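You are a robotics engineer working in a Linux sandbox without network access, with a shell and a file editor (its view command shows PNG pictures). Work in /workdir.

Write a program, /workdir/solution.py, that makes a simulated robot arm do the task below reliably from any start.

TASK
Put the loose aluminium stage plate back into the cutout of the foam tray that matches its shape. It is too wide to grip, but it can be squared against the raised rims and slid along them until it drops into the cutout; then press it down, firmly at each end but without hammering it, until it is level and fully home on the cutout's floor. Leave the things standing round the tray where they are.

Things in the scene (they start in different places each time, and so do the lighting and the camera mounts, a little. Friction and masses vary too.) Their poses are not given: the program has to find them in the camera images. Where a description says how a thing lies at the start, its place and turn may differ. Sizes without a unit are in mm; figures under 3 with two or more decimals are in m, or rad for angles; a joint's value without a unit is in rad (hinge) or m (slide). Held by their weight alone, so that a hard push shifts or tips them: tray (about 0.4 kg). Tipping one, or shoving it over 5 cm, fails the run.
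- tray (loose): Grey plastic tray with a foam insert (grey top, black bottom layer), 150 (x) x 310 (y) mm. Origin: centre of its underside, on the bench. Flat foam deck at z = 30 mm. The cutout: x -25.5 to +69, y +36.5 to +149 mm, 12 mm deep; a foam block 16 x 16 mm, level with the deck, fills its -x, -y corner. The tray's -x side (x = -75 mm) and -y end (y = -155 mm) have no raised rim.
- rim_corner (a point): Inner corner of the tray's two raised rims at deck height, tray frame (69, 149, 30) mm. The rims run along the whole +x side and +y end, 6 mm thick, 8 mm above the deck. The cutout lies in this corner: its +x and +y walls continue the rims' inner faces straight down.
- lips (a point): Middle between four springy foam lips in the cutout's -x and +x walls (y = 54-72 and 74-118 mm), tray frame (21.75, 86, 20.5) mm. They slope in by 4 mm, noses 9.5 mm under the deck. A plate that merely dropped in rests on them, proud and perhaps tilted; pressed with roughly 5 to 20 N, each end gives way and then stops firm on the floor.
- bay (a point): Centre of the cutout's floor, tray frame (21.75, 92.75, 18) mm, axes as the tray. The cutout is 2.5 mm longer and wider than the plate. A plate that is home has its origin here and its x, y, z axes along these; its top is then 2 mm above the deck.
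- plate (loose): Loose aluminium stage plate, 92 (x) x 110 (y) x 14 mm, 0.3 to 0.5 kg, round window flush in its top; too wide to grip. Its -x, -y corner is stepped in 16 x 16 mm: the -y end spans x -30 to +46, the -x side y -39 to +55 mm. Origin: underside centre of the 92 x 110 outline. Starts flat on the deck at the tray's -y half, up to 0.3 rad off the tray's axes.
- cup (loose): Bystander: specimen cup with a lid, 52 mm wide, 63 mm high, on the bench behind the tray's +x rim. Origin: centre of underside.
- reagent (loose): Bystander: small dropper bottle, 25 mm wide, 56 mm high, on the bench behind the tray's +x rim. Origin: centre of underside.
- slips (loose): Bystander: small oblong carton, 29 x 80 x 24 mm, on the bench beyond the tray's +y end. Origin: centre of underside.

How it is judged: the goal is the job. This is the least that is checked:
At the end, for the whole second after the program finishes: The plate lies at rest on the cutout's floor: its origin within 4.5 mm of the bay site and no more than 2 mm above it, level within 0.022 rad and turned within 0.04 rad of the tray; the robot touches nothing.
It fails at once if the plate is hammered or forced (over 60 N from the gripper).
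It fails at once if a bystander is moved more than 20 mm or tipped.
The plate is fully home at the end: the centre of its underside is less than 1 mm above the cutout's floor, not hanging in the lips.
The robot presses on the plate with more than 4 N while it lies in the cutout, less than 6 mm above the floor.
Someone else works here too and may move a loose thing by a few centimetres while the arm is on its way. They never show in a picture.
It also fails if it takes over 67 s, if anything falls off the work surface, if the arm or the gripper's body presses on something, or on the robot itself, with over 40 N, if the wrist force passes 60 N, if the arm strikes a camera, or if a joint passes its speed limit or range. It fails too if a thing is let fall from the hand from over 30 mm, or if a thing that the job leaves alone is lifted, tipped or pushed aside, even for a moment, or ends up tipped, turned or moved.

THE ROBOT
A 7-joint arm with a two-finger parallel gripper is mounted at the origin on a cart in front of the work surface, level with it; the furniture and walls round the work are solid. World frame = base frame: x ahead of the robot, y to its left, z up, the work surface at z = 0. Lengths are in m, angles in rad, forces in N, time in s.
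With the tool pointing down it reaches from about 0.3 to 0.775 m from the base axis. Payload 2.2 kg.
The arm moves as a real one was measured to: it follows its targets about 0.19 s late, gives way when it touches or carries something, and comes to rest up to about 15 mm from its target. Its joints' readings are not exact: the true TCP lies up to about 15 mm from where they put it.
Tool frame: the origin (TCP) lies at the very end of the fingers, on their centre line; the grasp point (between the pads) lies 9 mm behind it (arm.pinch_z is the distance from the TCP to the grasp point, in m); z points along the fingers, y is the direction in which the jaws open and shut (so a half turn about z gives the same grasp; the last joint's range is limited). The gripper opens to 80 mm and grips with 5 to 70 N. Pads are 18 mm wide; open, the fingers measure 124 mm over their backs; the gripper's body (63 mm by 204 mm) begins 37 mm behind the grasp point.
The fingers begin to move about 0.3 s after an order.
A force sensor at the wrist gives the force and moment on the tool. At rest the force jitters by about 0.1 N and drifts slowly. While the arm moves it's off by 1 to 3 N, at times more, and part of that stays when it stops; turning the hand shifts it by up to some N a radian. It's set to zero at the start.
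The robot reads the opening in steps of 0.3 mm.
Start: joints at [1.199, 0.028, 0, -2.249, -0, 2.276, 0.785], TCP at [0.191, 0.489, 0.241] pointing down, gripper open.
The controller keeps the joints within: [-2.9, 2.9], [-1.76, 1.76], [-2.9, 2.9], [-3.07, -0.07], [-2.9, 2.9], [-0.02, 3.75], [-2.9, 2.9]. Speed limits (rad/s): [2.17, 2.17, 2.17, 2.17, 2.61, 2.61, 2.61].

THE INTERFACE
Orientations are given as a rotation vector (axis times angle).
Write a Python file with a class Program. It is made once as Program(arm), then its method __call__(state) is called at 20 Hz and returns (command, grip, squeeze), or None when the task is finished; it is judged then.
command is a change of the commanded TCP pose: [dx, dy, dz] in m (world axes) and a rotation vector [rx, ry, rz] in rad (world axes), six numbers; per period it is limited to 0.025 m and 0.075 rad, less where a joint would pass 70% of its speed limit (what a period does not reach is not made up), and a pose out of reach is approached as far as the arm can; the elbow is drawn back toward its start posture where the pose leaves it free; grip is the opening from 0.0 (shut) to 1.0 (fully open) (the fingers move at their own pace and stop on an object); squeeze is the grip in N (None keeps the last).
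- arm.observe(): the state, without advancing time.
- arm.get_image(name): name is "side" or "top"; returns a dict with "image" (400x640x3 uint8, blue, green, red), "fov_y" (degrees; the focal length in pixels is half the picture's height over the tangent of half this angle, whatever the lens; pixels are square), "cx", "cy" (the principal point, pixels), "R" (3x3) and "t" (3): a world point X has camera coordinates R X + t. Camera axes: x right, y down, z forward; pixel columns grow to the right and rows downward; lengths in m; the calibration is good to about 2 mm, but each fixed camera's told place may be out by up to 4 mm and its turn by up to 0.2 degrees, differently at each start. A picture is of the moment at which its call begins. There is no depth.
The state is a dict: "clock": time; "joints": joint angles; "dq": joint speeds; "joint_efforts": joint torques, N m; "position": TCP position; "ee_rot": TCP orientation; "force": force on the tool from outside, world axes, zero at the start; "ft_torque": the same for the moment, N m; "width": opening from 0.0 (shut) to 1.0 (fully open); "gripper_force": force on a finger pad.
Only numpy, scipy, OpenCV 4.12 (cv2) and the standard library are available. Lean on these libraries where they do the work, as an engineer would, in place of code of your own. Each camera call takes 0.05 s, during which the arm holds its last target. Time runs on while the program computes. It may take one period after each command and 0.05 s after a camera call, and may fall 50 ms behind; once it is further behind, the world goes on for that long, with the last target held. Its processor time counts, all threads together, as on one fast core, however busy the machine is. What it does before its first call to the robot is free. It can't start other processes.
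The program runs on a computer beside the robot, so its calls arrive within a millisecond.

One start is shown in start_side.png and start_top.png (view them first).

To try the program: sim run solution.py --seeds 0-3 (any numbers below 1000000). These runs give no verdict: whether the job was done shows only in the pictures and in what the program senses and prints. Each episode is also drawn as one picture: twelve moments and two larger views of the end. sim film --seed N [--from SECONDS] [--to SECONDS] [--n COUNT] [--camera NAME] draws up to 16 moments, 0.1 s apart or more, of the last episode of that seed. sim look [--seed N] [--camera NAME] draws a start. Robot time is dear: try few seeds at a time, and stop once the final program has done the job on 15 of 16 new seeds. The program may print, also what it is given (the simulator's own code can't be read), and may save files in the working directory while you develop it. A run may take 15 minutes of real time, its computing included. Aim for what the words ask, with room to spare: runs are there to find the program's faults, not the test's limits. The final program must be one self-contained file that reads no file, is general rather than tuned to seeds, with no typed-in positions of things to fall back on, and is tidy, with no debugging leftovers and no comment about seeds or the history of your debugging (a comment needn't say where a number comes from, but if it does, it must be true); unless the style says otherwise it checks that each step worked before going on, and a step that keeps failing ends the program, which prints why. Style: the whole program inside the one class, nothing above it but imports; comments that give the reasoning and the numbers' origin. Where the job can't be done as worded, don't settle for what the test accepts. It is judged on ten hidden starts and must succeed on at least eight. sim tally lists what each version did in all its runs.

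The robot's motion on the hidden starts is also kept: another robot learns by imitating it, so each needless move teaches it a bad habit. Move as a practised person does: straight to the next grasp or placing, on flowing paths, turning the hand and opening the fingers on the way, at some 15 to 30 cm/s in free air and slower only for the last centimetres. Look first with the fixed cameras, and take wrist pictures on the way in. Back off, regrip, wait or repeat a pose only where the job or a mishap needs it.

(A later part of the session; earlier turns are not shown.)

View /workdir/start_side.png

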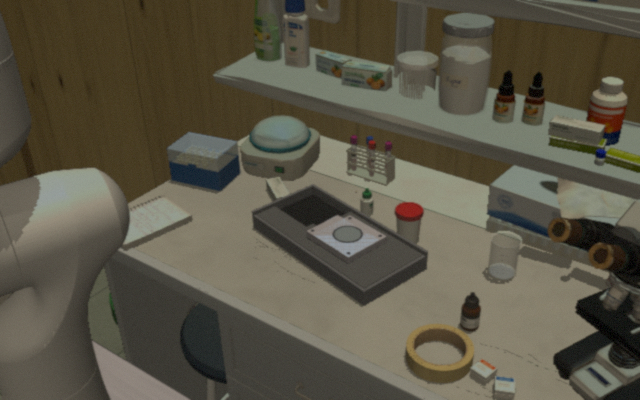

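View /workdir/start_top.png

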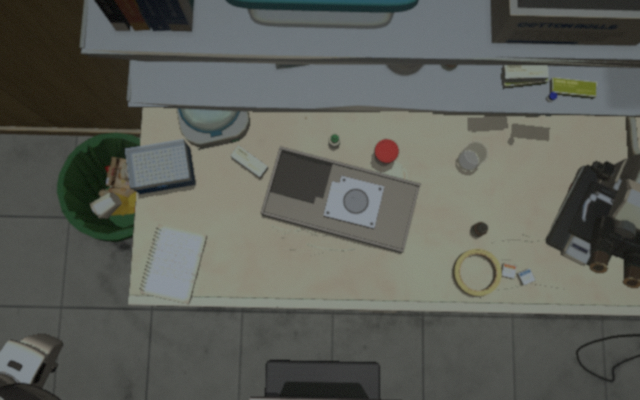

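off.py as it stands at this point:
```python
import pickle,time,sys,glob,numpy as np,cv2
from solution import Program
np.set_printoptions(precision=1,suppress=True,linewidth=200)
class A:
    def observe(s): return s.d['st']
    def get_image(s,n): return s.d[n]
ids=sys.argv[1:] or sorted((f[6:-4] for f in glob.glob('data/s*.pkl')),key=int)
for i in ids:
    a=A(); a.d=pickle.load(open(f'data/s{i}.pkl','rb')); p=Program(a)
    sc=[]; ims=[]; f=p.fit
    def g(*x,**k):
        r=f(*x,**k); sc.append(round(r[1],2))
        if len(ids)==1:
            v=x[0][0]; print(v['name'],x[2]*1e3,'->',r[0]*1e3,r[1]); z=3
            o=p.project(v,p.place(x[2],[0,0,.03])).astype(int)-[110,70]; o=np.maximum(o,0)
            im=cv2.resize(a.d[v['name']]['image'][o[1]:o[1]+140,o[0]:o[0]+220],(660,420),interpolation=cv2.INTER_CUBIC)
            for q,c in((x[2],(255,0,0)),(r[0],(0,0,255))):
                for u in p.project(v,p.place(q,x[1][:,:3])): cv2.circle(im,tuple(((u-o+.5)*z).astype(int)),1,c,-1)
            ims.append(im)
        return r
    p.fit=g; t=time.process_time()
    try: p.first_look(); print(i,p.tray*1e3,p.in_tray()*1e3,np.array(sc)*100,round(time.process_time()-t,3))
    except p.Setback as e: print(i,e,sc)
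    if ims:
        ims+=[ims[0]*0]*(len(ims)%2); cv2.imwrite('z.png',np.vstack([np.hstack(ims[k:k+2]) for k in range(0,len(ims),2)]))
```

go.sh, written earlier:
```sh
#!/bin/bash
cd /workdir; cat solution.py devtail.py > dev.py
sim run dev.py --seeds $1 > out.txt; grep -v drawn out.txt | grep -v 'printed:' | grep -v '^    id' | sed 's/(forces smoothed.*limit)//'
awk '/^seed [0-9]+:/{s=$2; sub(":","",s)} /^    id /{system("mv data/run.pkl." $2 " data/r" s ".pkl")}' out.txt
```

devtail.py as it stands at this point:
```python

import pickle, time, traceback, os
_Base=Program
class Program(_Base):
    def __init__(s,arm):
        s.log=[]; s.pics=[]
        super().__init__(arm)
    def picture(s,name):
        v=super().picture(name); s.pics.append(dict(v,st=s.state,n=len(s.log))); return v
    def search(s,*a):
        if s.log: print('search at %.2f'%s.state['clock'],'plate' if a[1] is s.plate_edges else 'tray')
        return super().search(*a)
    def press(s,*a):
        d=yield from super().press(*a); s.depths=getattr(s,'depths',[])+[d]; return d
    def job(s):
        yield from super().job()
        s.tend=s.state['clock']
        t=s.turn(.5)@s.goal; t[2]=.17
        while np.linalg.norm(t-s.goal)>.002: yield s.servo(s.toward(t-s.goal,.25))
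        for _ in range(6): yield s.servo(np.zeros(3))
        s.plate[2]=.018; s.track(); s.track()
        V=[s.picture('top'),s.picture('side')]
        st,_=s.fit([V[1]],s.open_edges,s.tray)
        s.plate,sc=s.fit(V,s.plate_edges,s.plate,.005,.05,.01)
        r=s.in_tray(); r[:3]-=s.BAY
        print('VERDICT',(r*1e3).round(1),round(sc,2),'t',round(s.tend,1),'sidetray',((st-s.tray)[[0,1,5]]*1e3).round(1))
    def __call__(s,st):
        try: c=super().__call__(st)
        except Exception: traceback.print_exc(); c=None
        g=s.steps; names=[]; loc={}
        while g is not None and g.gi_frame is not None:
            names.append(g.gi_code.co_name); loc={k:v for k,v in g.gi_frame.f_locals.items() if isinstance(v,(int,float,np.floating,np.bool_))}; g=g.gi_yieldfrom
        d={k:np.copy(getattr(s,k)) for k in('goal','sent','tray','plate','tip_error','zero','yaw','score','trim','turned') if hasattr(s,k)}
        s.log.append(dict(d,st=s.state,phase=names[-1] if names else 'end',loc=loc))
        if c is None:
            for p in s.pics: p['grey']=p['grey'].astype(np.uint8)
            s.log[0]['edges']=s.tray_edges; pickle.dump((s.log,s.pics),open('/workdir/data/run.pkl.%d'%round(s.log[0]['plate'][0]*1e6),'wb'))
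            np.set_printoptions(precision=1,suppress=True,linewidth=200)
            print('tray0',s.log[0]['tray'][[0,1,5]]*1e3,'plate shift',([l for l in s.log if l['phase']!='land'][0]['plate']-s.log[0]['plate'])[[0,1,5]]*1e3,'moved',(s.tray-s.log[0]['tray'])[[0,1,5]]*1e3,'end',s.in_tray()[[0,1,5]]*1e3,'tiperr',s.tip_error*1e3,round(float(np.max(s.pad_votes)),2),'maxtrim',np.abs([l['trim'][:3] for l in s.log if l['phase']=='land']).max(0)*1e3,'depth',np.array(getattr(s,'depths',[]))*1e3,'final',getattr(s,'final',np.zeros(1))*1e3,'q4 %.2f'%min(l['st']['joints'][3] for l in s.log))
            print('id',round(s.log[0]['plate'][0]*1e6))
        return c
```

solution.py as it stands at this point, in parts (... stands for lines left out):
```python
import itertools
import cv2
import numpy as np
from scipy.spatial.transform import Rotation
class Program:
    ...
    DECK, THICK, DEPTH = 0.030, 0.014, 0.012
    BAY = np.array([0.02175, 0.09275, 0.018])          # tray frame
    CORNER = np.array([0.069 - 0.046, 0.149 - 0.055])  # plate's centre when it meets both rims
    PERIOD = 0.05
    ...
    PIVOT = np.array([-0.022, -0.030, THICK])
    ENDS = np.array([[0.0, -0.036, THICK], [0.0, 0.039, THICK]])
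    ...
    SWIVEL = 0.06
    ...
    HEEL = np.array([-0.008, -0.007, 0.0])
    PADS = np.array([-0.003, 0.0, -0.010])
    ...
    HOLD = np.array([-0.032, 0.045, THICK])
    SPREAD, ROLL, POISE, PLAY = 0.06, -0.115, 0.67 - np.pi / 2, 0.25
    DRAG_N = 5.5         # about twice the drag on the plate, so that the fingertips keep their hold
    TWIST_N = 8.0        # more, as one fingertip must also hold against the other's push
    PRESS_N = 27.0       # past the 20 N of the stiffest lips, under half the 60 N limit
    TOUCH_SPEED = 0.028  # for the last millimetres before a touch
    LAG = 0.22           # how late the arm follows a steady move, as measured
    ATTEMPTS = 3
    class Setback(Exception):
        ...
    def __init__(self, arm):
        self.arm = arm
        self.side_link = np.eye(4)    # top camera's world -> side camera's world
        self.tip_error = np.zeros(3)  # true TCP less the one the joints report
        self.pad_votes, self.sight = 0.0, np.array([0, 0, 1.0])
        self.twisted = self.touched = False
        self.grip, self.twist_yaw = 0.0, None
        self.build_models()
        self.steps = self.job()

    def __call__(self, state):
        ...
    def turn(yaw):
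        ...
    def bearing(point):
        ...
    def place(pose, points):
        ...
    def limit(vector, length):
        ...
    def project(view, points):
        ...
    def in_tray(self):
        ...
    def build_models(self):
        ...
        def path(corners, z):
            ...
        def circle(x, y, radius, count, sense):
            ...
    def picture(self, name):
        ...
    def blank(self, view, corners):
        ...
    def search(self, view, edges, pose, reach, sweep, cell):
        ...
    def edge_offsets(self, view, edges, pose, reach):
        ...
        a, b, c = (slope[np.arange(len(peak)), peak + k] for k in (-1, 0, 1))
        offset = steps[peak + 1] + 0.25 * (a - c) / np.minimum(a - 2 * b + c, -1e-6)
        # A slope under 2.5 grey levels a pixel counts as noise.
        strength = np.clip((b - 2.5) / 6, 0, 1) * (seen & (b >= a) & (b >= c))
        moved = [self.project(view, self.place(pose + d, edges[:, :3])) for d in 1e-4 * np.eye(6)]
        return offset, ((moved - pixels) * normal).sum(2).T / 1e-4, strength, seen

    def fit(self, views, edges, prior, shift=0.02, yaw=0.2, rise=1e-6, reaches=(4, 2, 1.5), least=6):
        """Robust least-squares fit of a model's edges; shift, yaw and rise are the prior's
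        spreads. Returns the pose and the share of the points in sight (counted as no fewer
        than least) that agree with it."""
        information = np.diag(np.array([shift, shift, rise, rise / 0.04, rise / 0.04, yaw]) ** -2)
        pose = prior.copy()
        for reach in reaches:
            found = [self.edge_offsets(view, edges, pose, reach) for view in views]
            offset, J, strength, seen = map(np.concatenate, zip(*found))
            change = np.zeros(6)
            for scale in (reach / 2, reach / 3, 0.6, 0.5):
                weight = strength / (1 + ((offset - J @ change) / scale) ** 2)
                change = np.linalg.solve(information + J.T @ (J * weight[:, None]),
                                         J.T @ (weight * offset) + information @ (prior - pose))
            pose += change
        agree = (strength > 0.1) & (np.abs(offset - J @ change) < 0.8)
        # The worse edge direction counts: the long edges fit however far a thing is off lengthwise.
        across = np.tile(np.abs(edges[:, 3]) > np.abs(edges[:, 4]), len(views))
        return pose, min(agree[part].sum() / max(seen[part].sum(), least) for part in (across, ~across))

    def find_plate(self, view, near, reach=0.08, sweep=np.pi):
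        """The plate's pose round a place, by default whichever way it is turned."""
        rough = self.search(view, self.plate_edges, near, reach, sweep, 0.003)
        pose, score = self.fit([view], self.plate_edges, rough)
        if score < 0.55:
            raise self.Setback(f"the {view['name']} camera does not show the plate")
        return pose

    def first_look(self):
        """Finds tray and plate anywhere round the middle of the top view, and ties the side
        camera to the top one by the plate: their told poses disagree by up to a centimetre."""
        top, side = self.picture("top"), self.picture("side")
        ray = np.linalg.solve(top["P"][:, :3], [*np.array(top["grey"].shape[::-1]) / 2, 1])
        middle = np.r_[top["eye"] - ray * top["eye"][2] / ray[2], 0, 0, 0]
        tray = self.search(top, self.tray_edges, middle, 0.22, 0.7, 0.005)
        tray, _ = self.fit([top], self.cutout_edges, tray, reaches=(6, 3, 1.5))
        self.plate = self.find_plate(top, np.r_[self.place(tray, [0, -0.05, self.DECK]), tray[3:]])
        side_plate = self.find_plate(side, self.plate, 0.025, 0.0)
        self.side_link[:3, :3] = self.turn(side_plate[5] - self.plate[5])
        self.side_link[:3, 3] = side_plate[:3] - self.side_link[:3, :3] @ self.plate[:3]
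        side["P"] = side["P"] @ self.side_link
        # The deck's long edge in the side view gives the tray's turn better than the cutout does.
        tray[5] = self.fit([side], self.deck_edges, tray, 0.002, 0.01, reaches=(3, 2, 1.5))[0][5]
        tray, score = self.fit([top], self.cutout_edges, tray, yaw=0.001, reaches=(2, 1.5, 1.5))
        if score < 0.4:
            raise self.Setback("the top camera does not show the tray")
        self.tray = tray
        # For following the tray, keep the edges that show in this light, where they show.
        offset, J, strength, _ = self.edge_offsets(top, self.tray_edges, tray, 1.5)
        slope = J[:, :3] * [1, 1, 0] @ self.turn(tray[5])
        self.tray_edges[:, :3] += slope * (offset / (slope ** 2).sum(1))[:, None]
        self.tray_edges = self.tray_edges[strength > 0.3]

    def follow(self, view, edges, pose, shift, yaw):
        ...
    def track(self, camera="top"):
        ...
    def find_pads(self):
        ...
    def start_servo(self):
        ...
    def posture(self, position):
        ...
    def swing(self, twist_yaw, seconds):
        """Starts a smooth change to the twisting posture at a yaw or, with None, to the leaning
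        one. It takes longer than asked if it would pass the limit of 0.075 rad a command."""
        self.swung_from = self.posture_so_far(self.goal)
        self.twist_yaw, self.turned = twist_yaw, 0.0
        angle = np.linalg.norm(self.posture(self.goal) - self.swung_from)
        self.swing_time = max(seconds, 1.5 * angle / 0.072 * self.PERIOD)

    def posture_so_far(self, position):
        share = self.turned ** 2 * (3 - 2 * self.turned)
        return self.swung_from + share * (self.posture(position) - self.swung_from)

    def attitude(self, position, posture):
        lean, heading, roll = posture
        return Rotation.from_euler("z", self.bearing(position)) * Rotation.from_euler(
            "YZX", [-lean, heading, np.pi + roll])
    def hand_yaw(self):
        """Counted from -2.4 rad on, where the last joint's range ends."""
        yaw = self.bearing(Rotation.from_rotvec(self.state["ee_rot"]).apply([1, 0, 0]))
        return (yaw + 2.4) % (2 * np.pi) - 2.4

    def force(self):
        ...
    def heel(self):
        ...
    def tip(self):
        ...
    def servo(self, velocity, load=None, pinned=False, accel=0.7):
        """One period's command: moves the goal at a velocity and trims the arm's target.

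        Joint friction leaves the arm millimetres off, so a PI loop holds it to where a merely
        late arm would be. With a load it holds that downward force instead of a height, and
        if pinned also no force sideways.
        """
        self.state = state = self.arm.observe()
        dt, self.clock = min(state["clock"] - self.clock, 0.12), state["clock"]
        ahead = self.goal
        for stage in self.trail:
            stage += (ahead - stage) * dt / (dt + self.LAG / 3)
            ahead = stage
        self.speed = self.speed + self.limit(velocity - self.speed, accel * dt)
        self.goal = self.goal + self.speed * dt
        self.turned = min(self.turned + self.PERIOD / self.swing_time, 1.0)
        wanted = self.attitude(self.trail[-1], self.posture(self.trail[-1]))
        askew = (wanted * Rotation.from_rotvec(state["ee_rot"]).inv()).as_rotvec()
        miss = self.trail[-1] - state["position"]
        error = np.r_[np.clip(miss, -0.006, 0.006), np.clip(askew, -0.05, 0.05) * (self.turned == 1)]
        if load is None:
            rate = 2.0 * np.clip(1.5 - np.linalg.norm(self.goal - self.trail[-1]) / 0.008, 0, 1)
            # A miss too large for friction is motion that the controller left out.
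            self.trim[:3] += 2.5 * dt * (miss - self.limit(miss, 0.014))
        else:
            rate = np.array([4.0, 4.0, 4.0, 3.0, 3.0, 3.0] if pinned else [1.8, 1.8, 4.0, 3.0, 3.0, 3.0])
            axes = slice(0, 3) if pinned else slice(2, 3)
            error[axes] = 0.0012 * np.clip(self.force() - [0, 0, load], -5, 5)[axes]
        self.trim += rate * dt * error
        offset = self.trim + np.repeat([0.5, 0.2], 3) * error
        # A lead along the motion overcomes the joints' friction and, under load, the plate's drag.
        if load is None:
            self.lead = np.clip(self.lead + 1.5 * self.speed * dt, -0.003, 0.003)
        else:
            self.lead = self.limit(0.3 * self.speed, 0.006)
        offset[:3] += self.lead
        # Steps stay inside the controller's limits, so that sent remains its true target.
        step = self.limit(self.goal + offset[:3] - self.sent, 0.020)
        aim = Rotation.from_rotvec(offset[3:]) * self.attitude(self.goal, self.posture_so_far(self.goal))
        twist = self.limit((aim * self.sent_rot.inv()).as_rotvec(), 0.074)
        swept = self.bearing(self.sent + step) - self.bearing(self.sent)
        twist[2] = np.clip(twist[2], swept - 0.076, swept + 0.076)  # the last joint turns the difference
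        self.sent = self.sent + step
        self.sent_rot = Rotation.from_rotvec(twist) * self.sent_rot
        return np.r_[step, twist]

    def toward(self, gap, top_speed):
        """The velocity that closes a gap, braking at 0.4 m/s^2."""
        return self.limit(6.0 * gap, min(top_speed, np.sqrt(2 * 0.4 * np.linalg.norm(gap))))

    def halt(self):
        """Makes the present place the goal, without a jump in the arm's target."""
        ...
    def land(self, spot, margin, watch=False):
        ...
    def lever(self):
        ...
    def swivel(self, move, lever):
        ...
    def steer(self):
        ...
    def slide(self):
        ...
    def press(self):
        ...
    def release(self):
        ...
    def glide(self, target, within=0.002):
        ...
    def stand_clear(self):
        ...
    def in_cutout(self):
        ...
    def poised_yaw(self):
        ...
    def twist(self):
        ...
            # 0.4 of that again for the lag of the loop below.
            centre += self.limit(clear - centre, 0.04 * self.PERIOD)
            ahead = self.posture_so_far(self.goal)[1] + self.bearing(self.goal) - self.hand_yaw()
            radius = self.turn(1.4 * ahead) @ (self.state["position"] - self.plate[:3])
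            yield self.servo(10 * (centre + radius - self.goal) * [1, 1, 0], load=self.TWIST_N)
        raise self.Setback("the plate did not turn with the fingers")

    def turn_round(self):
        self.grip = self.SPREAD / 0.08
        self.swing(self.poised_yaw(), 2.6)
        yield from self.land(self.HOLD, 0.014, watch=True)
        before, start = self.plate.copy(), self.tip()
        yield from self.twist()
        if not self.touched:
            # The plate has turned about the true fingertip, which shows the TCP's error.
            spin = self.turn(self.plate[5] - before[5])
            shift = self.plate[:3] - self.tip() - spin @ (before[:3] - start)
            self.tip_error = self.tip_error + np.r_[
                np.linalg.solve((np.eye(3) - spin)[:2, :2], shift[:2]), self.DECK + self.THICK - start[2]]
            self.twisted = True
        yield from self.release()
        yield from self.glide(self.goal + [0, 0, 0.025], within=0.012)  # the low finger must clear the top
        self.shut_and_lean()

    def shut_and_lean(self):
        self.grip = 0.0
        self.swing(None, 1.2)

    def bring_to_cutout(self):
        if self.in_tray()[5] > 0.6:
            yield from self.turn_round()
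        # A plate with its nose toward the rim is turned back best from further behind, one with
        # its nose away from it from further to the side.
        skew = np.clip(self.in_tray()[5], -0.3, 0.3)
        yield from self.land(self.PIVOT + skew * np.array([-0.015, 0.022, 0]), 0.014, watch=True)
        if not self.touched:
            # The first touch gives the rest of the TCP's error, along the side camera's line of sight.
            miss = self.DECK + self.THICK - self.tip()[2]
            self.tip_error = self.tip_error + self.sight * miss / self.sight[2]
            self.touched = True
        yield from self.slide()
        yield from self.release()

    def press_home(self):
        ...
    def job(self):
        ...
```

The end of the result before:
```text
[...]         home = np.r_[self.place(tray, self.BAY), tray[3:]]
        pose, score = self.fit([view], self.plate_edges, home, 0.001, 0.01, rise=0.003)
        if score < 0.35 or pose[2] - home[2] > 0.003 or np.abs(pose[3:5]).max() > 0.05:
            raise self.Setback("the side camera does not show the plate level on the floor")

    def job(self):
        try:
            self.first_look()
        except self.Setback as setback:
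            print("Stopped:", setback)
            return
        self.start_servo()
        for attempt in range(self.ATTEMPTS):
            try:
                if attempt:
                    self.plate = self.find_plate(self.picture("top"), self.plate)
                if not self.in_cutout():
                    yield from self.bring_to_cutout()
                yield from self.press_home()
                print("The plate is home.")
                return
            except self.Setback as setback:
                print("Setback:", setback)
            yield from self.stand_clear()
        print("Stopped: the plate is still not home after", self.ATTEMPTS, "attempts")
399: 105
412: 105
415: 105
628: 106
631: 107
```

```bash
cd /workdir && python3 - <<'E'
import re
s=open('solution.py').read()
def rep(a,b):
    global s
    assert s.count(a)==1,a
    s=s.replace(a,b)
s=re.sub(r"self\.fit\(\[(\w+)\],",r"self.fit(\1,",s)
rep("def fit(self, views,","def fit(self, view,")
rep("""            found = [self.edge_offsets(view, edges, pose, reach) for view in views]
            offset, J, strength, seen = map(np.concatenate, zip(*found))
""","""            offset, J, strength, seen = self.edge_offsets(view, edges, pose, reach)
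""")
rep("np.tile(np.abs(edges[:, 3]) > np.abs(edges[:, 4]), len(views))","np.abs(edges[:, 3]) > np.abs(edges[:, 4])")
rep("if score < 0.55:","if score < 0.45:")
rep("""        self.pad_votes, self.sight = 0.0, np.array([0, 0, 1.0])
        self.twisted = self.touched = False
""","""        self.pad_votes, self.sight = 0.0, np.array([0, 0, 1.0])
        self.twisted = self.touched = False  # whether a twist or a touch has measured tip_error
""")
rep('"""Counted from -2.4 rad on, where the last joint\'s range ends."""','"""Counted from -2.4 rad on, about where the last joint\'s range ends."""')
rep("""            rate = np.array([4.0, 4.0, 4.0, 3.0, 3.0, 3.0] if pinned else [1.8, 1.8, 4.0, 3.0, 3.0, 3.0])
""","""            rate = np.repeat([4.0 if pinned else 1.8, 4.0, 3.0], [2, 1, 3])
""")
i=s.index("        aim = Rotation.from_rotvec(offset"); j=s.index("    def toward")
s=s[:i]+'''        aim = self.attitude(self.goal, self.posture_so_far(self.goal))
        spin = (Rotation.from_rotvec(offset[3:]) * aim * self.sent_rot.inv()).as_rotvec()
        spin = self.limit(spin, 0.074)
        # The last joint has to undo the base's sweep as well, within 70% of its speed limit.
        swept = self.bearing(self.sent + step) - self.bearing(self.sent)
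        spin[2] = np.clip(spin[2], swept - 0.076, swept + 0.076)
        self.sent = self.sent + step
        self.sent_rot = Rotation.from_rotvec(spin) * self.sent_rot
        return np.r_[step, spin]

'''+s[j:]
rep("""    def turn_round(self):
""",'''    def turn_round(self):
        """Turns a plate that lies the wrong way round, so that its step matches the foam block."""
''')
rep("""            self.tip_error = self.tip_error + np.r_[
                np.linalg.solve((np.eye(3) - spin)[:2, :2], shift[:2]), self.DECK + self.THICK - start[2]]
""","""            sideways = np.linalg.solve((np.eye(3) - spin)[:2, :2], shift[:2])
            self.tip_error = self.tip_error + [*sideways, self.DECK + self.THICK - start[2]]
""")
rep("""        yield from self.glide(self.goal + [0, 0, 0.025], within=0.012)  # the low finger must clear the top
""","""        # Straight up first, for the low finger to clear the plate's top.
        yield from self.glide(self.goal + [0, 0, 0.025], within=0.012)
""")
rep("""        if self.in_tray()[5] > 0.6:
""","""        if self.in_tray()[5] > 0.6:  # well past the skew that the slide swivels away
""")
rep("""    def shut_and_lean(self):
        self.grip = 0.0
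        self.swing(None, 1.2)

""","")
rep("""    def posture_so_far(self""","""    def shut_and_lean(self):
        self.grip = 0.0
        self.swing(None, 1.2)

    def posture_so_far(self""")
rep("""    def posture_so_far(self, position):
""","""    def posture_so_far(self, position):
        \"\"\"The posture at the present stage of a swing; its peak rate is 1.5 times the mean.\"\"\"
""")
open('solution.py','w').write(s)
E
python3 -m pyflakes solution.py; awk 'length>104{print FNR": "length}' solution.py; sed -i 's/v=x\[0\]\[0\]/v=x[0]/' off.py; python3 off.py 100 205 | cut -c1-140; md5sum solution.py; sim run solution.py --seeds 300-303 | grep -v printed: | sed 's/(forces smoothed.*limit)//'
```

```text
100 [ 534.8  -38.5   -0.    -0.    -0.  -229.4] [   3.6  -74.4   30.    -0.    -0.  3108.4] [100. 100.  99. 100. 100.] 0.409
205 [ 560.6  -75.1   -0.    -0.     0.  -152.4] [ -12.9  -78.9   30.    -0.    -0.  -246.9] [ 57. 100.  78.  26.  66.] 0.417
2b1a9e80883d2281d12c83cb658ef02f  solution.py
seed 300: ran (15.63 s, 0.13 s of it while the program computed)
  peaks : {'wrist_N': 28.1, 'joint_speed': 0.41}
    The plate is home.
seed 301: ran (15.45 s, 0.2 s of it while the program computed)
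  peaks : {'wrist_N': 29.65, 'joint_speed': 0.36}
    The plate is home.
seed 302: ran (15.67 s, 0.17 s of it while the program computed)
  peaks : {'wrist_N': 27.89, 'joint_speed': 0.37}
    The plate is home.
seed 303: ran (16.35 s, 0.35 s of it while the program computed)
  peaks : {'wrist_N': 7.22, 'joint_speed': 0.45}
    Setback: the fingertips slipped on the plate
    Setback: the fingertips slipped on the plate
    Setback: the fingertips slipped on the plate
    Stopped: the plate is still not home after 3 attempts
seed 300 drawn, picture: /workdir/pics/film_95_300.png
seed 301 drawn, picture: /workdir/pics/film_95_301.png
seed 302 drawn, picture: /workdir/pics/film_95_302.png
seed 303 drawn, picture: /workdir/pics/film_95_303.png
4 run
```

```bash
cd /workdir && python3 - <<'E'
o=open('v14.py').read(); d=open('devtail.py').read()
f=o[o.index("    def fit(self"):o.index("    def first_look")].replace("def fit(","def fit2(")
d=d.replace("    def job(s):",f+"    def job(s):").replace("s.fit([V[1]]","s.fit(V[1]").replace("s.fit(V,","s.fit2(V,")
open('devtail.py','w').write(d)
E
./go.sh 303 | cut -c1-300; python3 show.py 303 2 2.4 7 | cut -c1-150
```

View /workdir/z.png

View /workdir/pics/film_95_303.png

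```text
seed 303: ran (18.1 s, 0.25 s of it while the program computed)
  peaks : {'wrist_N': 7.04, 'joint_speed': 0.45}
    Setback: the fingertips slipped on the plate
    search at 5.99 plate
    search at 6.09 plate
    search at 6.19 plate
    search at 6.24 plate
    Setback: the fingertips slipped on the plate
    search at 10.35 plate
    search at 10.45 plate
    search at 10.55 plate
    search at 10.60 plate
    Setback: the fingertips slipped on the plate
    search at 14.70 plate
    search at 14.80 plate
    search at 14.90 plate
    Stopped: the plate is still not home after 3 attempts
    search at 16.60 plate
    search at 16.65 plate
    VERDICT [  -1.1 -127.8   -2.2  -78.1  -75.6  -69.2] 0.07 t 14.9 sidetray [-0.3 -0.9  1.6]
    tray0 [ 496.9  -17.5 -121.2] plate shift [  31.3   49.5 1390.6] moved [-0.  -0.   0.2] end [ 20.7 -35.  -69.2] tiperr [ 1.2  5.3 -2.9] 1.55 maxtrim [1.4 9.  2. ] depth [] final [0.] q4 -2.76
1 run
2.44 land tcp [-38.1 122.1 125.8] 283 e [-11.5  65.8  16.6] F [-0.9 -0.8  0.7] pl [   -6.3   -91.1    30.      0.      0.  -1467. ] tr [-0.   0.   0.2
2.59 land tcp [-30.   86.1 117.5] 281 e [-6.5 70.2 17.5] F [-0.5  0.4  0.1] pl [   -6.3   -91.1    30.      0.      0.  -1467. ] tr [-0.   0.   0.2]
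2.74 land tcp [-24.7  47.5 108.4] 274 e [-1.1 70.6 18. ] F [-1.2 -0.2  0. ] pl [   -6.3   -90.9    30.     -0.      0.  -1467.9] tr [0.  0.  0.3]
2.89 land tcp [-24.2  10.4  99.2] 264 e [ 2.2 64.5 18.3] F [ 0.1 -1.1 -0.3] pl [   -6.3   -90.9    30.     -0.      0.  -1467.9] tr [0.  0.  0.3]
3.04 land tcp [-26.5 -23.2  90.4] 255 e [ 3.5 51.3 20.4] F [-0.5  0.   0.8] pl [   -6.6   -90.6    30.     -0.      0.  -1467.2] tr [0.  0.  0.4]
3.19 land tcp [-29.5 -53.7  80.9] 248 e [ 2.4 27.  17.6] F [ 0.5 -0.2 -1. ] pl [   -6.6   -90.6    30.     -0.      0.  -1467.2] tr [0.  0.  0.4]
3.34 land tcp [-32.9 -72.1  71. ] 241 e [-0.7  9.3 12.1] F [-0.5 -0.5  0.2] pl [   -6.4   -91.4    30.     -0.      0.  -1463.1] tr [ 0.  -0.   0.4]
3.49 land tcp [-35.  -74.8  64. ] 238 e [-2.8  7.3  9.2] F [0.1 0.3 0. ] pl [   -6.4   -91.3    30.     -0.      0.  -1461.8] tr [0.  0.  0.2]
3.64 land tcp [-35.7 -73.4  60.1] 237 e [-3.4  8.9  9.5] F [0.1 0.3 0.2] pl [   -6.4   -91.4    30.     -0.      0.  -1461.9] tr [ 0.  -0.   0.3]
3.79 land tcp [-36.4 -76.1  56.8] 237 e [-4.1  6.3 10.4] F [ 0.1  0.2 -0.2] pl [   -6.4   -91.4    30.     -0.      0.  -1462.1] tr [-0.   0.   0.3]
3.94 land tcp [-36.8 -79.8  52.6] 235 e [-4.5  2.5 10.4] F [ 0.  -0.2 -0.1] pl [   -6.4   -91.4    30.     -0.      0.  -1462.4] tr [-0.   0.   0.1]
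4.09 relea tcp [-35.4 -80.5  50. ] 239 e [ 0.   0.  -1.8] F [-1.9  0.3  6. ] pl [ 18.8 -38.2  30.   -0.    0.  -76.3] tr [-0.  -0.   0.3]
4.19 relea tcp [-34.6 -80.2  50. ] 242 e [ 0.7  0.4 -6.7] F [-2.  -0.5  6.3] pl [ 18.8 -38.2  30.   -0.    0.  -76.3] tr [-0.  -0.   0.3]
4.29 glide tcp [-33.9 -79.5  51. ] 244 e [  1.5   1.  -12.5] F [-0.2 -0.3 -0.3] pl [ 18.8 -38.2  30.   -0.    0.  -76.3] tr [-0.  -0.   0.3]
4.39 glide tcp [-31.8 -77.2  54.2] 250 e [  3.5   3.4 -23. ] F [-0.2  0.6 -0.1] pl [ 18.8 -38.2  30.   -0.    0.  -76.3] tr [-0.  -0.   0.3]
4.49 glide tcp [-29.9 -75.7  59.3] 252 e [  5.8   3.3 -35.6] F [ 0.   0.4 -0.7] pl [ 18.8 -38.2  30.   -0.    0.  -76.3] tr [-0.  -0.   0.3]
4.59 glide tcp [-27.9 -76.7  68.4] 249 e [  9.   -5.5 -41.3] F [ 0.2  0.1 -1.3] pl [ 18.8 -38.2  30.   -0.    0.  -76.3] tr [-0.  -0.   0.3]
4.69 glide tcp [-25.8 -77.7  83.1] 245 e [ 13.5 -20.3 -37.9] F [ 0.8 -0.4 -0.8] pl [ 18.8 -38.2  30.   -0.    0.  -76.3] tr [-0.  -0.   0.3]
4.79 glide tcp [-24.6 -71.5 100.5] 245 e [ 18.  -33.8 -28. ] F [ 1.1 -1.9 -0. ] pl [ 18.8 -38.2  30.   -0.    0.  -76.3] tr [-0.  -0.   0.3]
4.89 glide tcp [-26.2 -55.7 116.1] 250 e [ 20.5 -42.1 -16.8] F [ 1.1 -1.2  0.8] pl [ 18.8 -38.2  30.   -0.    0.  -76.3] tr [-0.  -0.   0.3]
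4.99 glide tcp [-31.4 -34.1 126.4] 257 e [ 19.4 -44.7 -10.7] F [1.  1.3 0.2] pl [ 18.8 -38.2  30.   -0.    0.  -76.3] tr [-0.  -0.   0.3]
5.09 glide tcp [-38.2 -12.  131.6] 264 e [ 16.8 -47.   -9.7] F [-0.1  0.3  0. ] pl [ 18.8 -38.2  30.   -0.    0.  -76.3] tr [-0.  -0.   0.3]
5.19 glide tcp [-44.5  10.4 134.4] 269 e [ 14.6 -48.8 -10.9] F [-0.8  0.6  1. ] pl [ 18.8 -38.2  30.   -0.    0.  -76.3] tr [-0.  -0.   0.3]
5.29 glide tcp [-49.8  34.1 137.5] 276 e [ 13.3 -49.2 -12. ] F [ 0.3  0.5 -0.2] pl [ 18.8 -38.2  30.   -0.    0.  -76.3] tr [-0.  -0.   0.3]
5.39 glide tcp [-54.8  58.5 141.8] 284 e [ 11.9 -45.7 -11.3] F [ 0.8 -0.1 -0.7] pl [ 18.8 -38.2  30.   -0.    0.  -76.3] tr [-0.  -0.   0.3]
5.49 glide tcp [-60.6  82.3 146.5] 293 e [  8.9 -38.6  -9.5] F [ 0.1 -0.   0.2] pl [ 18.8 -38.2  30.   -0.    0.  -76.3] tr [-0.  -0.   0.3]
5.59 glide tcp [-65.9 103.6 151.1] 300 e [  5.7 -29.1  -6.9] F [0.1 0.7 0.6] pl [ 18.8 -38.2  30.   -0.    0.  -76.3] tr [-0.  -0.   0.3]
5.69 glide tcp [-69.5 120.9 155.1] 306 e [  3.1 -17.9  -3.9] F [-0.8  0.7  0.3] pl [ 18.8 -38.2  30.   -0.    0.  -76.3] tr [-0.  -0.   0.3]
5.79 glide tcp [-71.4 133.2 157.7] 309 e [ 1.7 -8.6 -1.8] F [0.3 1.  0.6] pl [ 18.8 -38.2  30.   -0.    0.  -76.3] tr [-0.  -0.   0.3]
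5.89 glide tcp [-72.3 139.9 159. ] 308 e [ 1.1 -3.4 -0.7] F [-0.1  0.5  0.3] pl [ 18.8 -38.2  30.   -0.    0.  -76.3] tr [-0.  -0.   0.3]
6.04 stand tcp [-72.4 143.3 160. ] 308 e [1.  0.  0.2] F [-0.1  0.4  0.1] pl [ 18.8 -38.2  30.   -0.    0.  -76.3] tr [-0.  -0.   0.3]
6.35 land tcp [-73.  143.3 159.5] 303 e [-3.5  8.4  3.9] F [-0.1  0.3  0.1] pl [   -4.2   -91.1    30.     -0.      0.  -1480.9] tr [-0.  0.  0.]
6.50 land tcp [-72.5 141.9 159.2] 302 e [-12.   27.8  13.7] F [-0.7  0.8  0.3] pl [   -4.2   -91.1    30.     -0.      0.  -1480.6] tr [-0.   0.  -0.1
6.65 land tcp [-68.1 128.3 154.3] 292 e [-20.1  49.   24.9] F [ 0.3  0.9 -0.4] pl [   -4.2   -91.1    30.     -0.      0.  -1481. ] tr [-0.   0.   0.3
6.80 land tcp [-58.  103.5 144.6] 286 e [-20.   63.4  30. ] F [-0.6  0.4  0.7] pl [   -4.2   -91.1    30.     -0.      0.  -1481. ] tr [-0.   0.   0.2
6.95 land tcp [-46.5  69.2 129.7] 281 e [-14.7  69.1  27.2] F [ 0.5 -0.  -0.4] pl [   -4.3   -91.1    30.     -0.      0.  -1481. ] tr [-0.   0.   0.4
```

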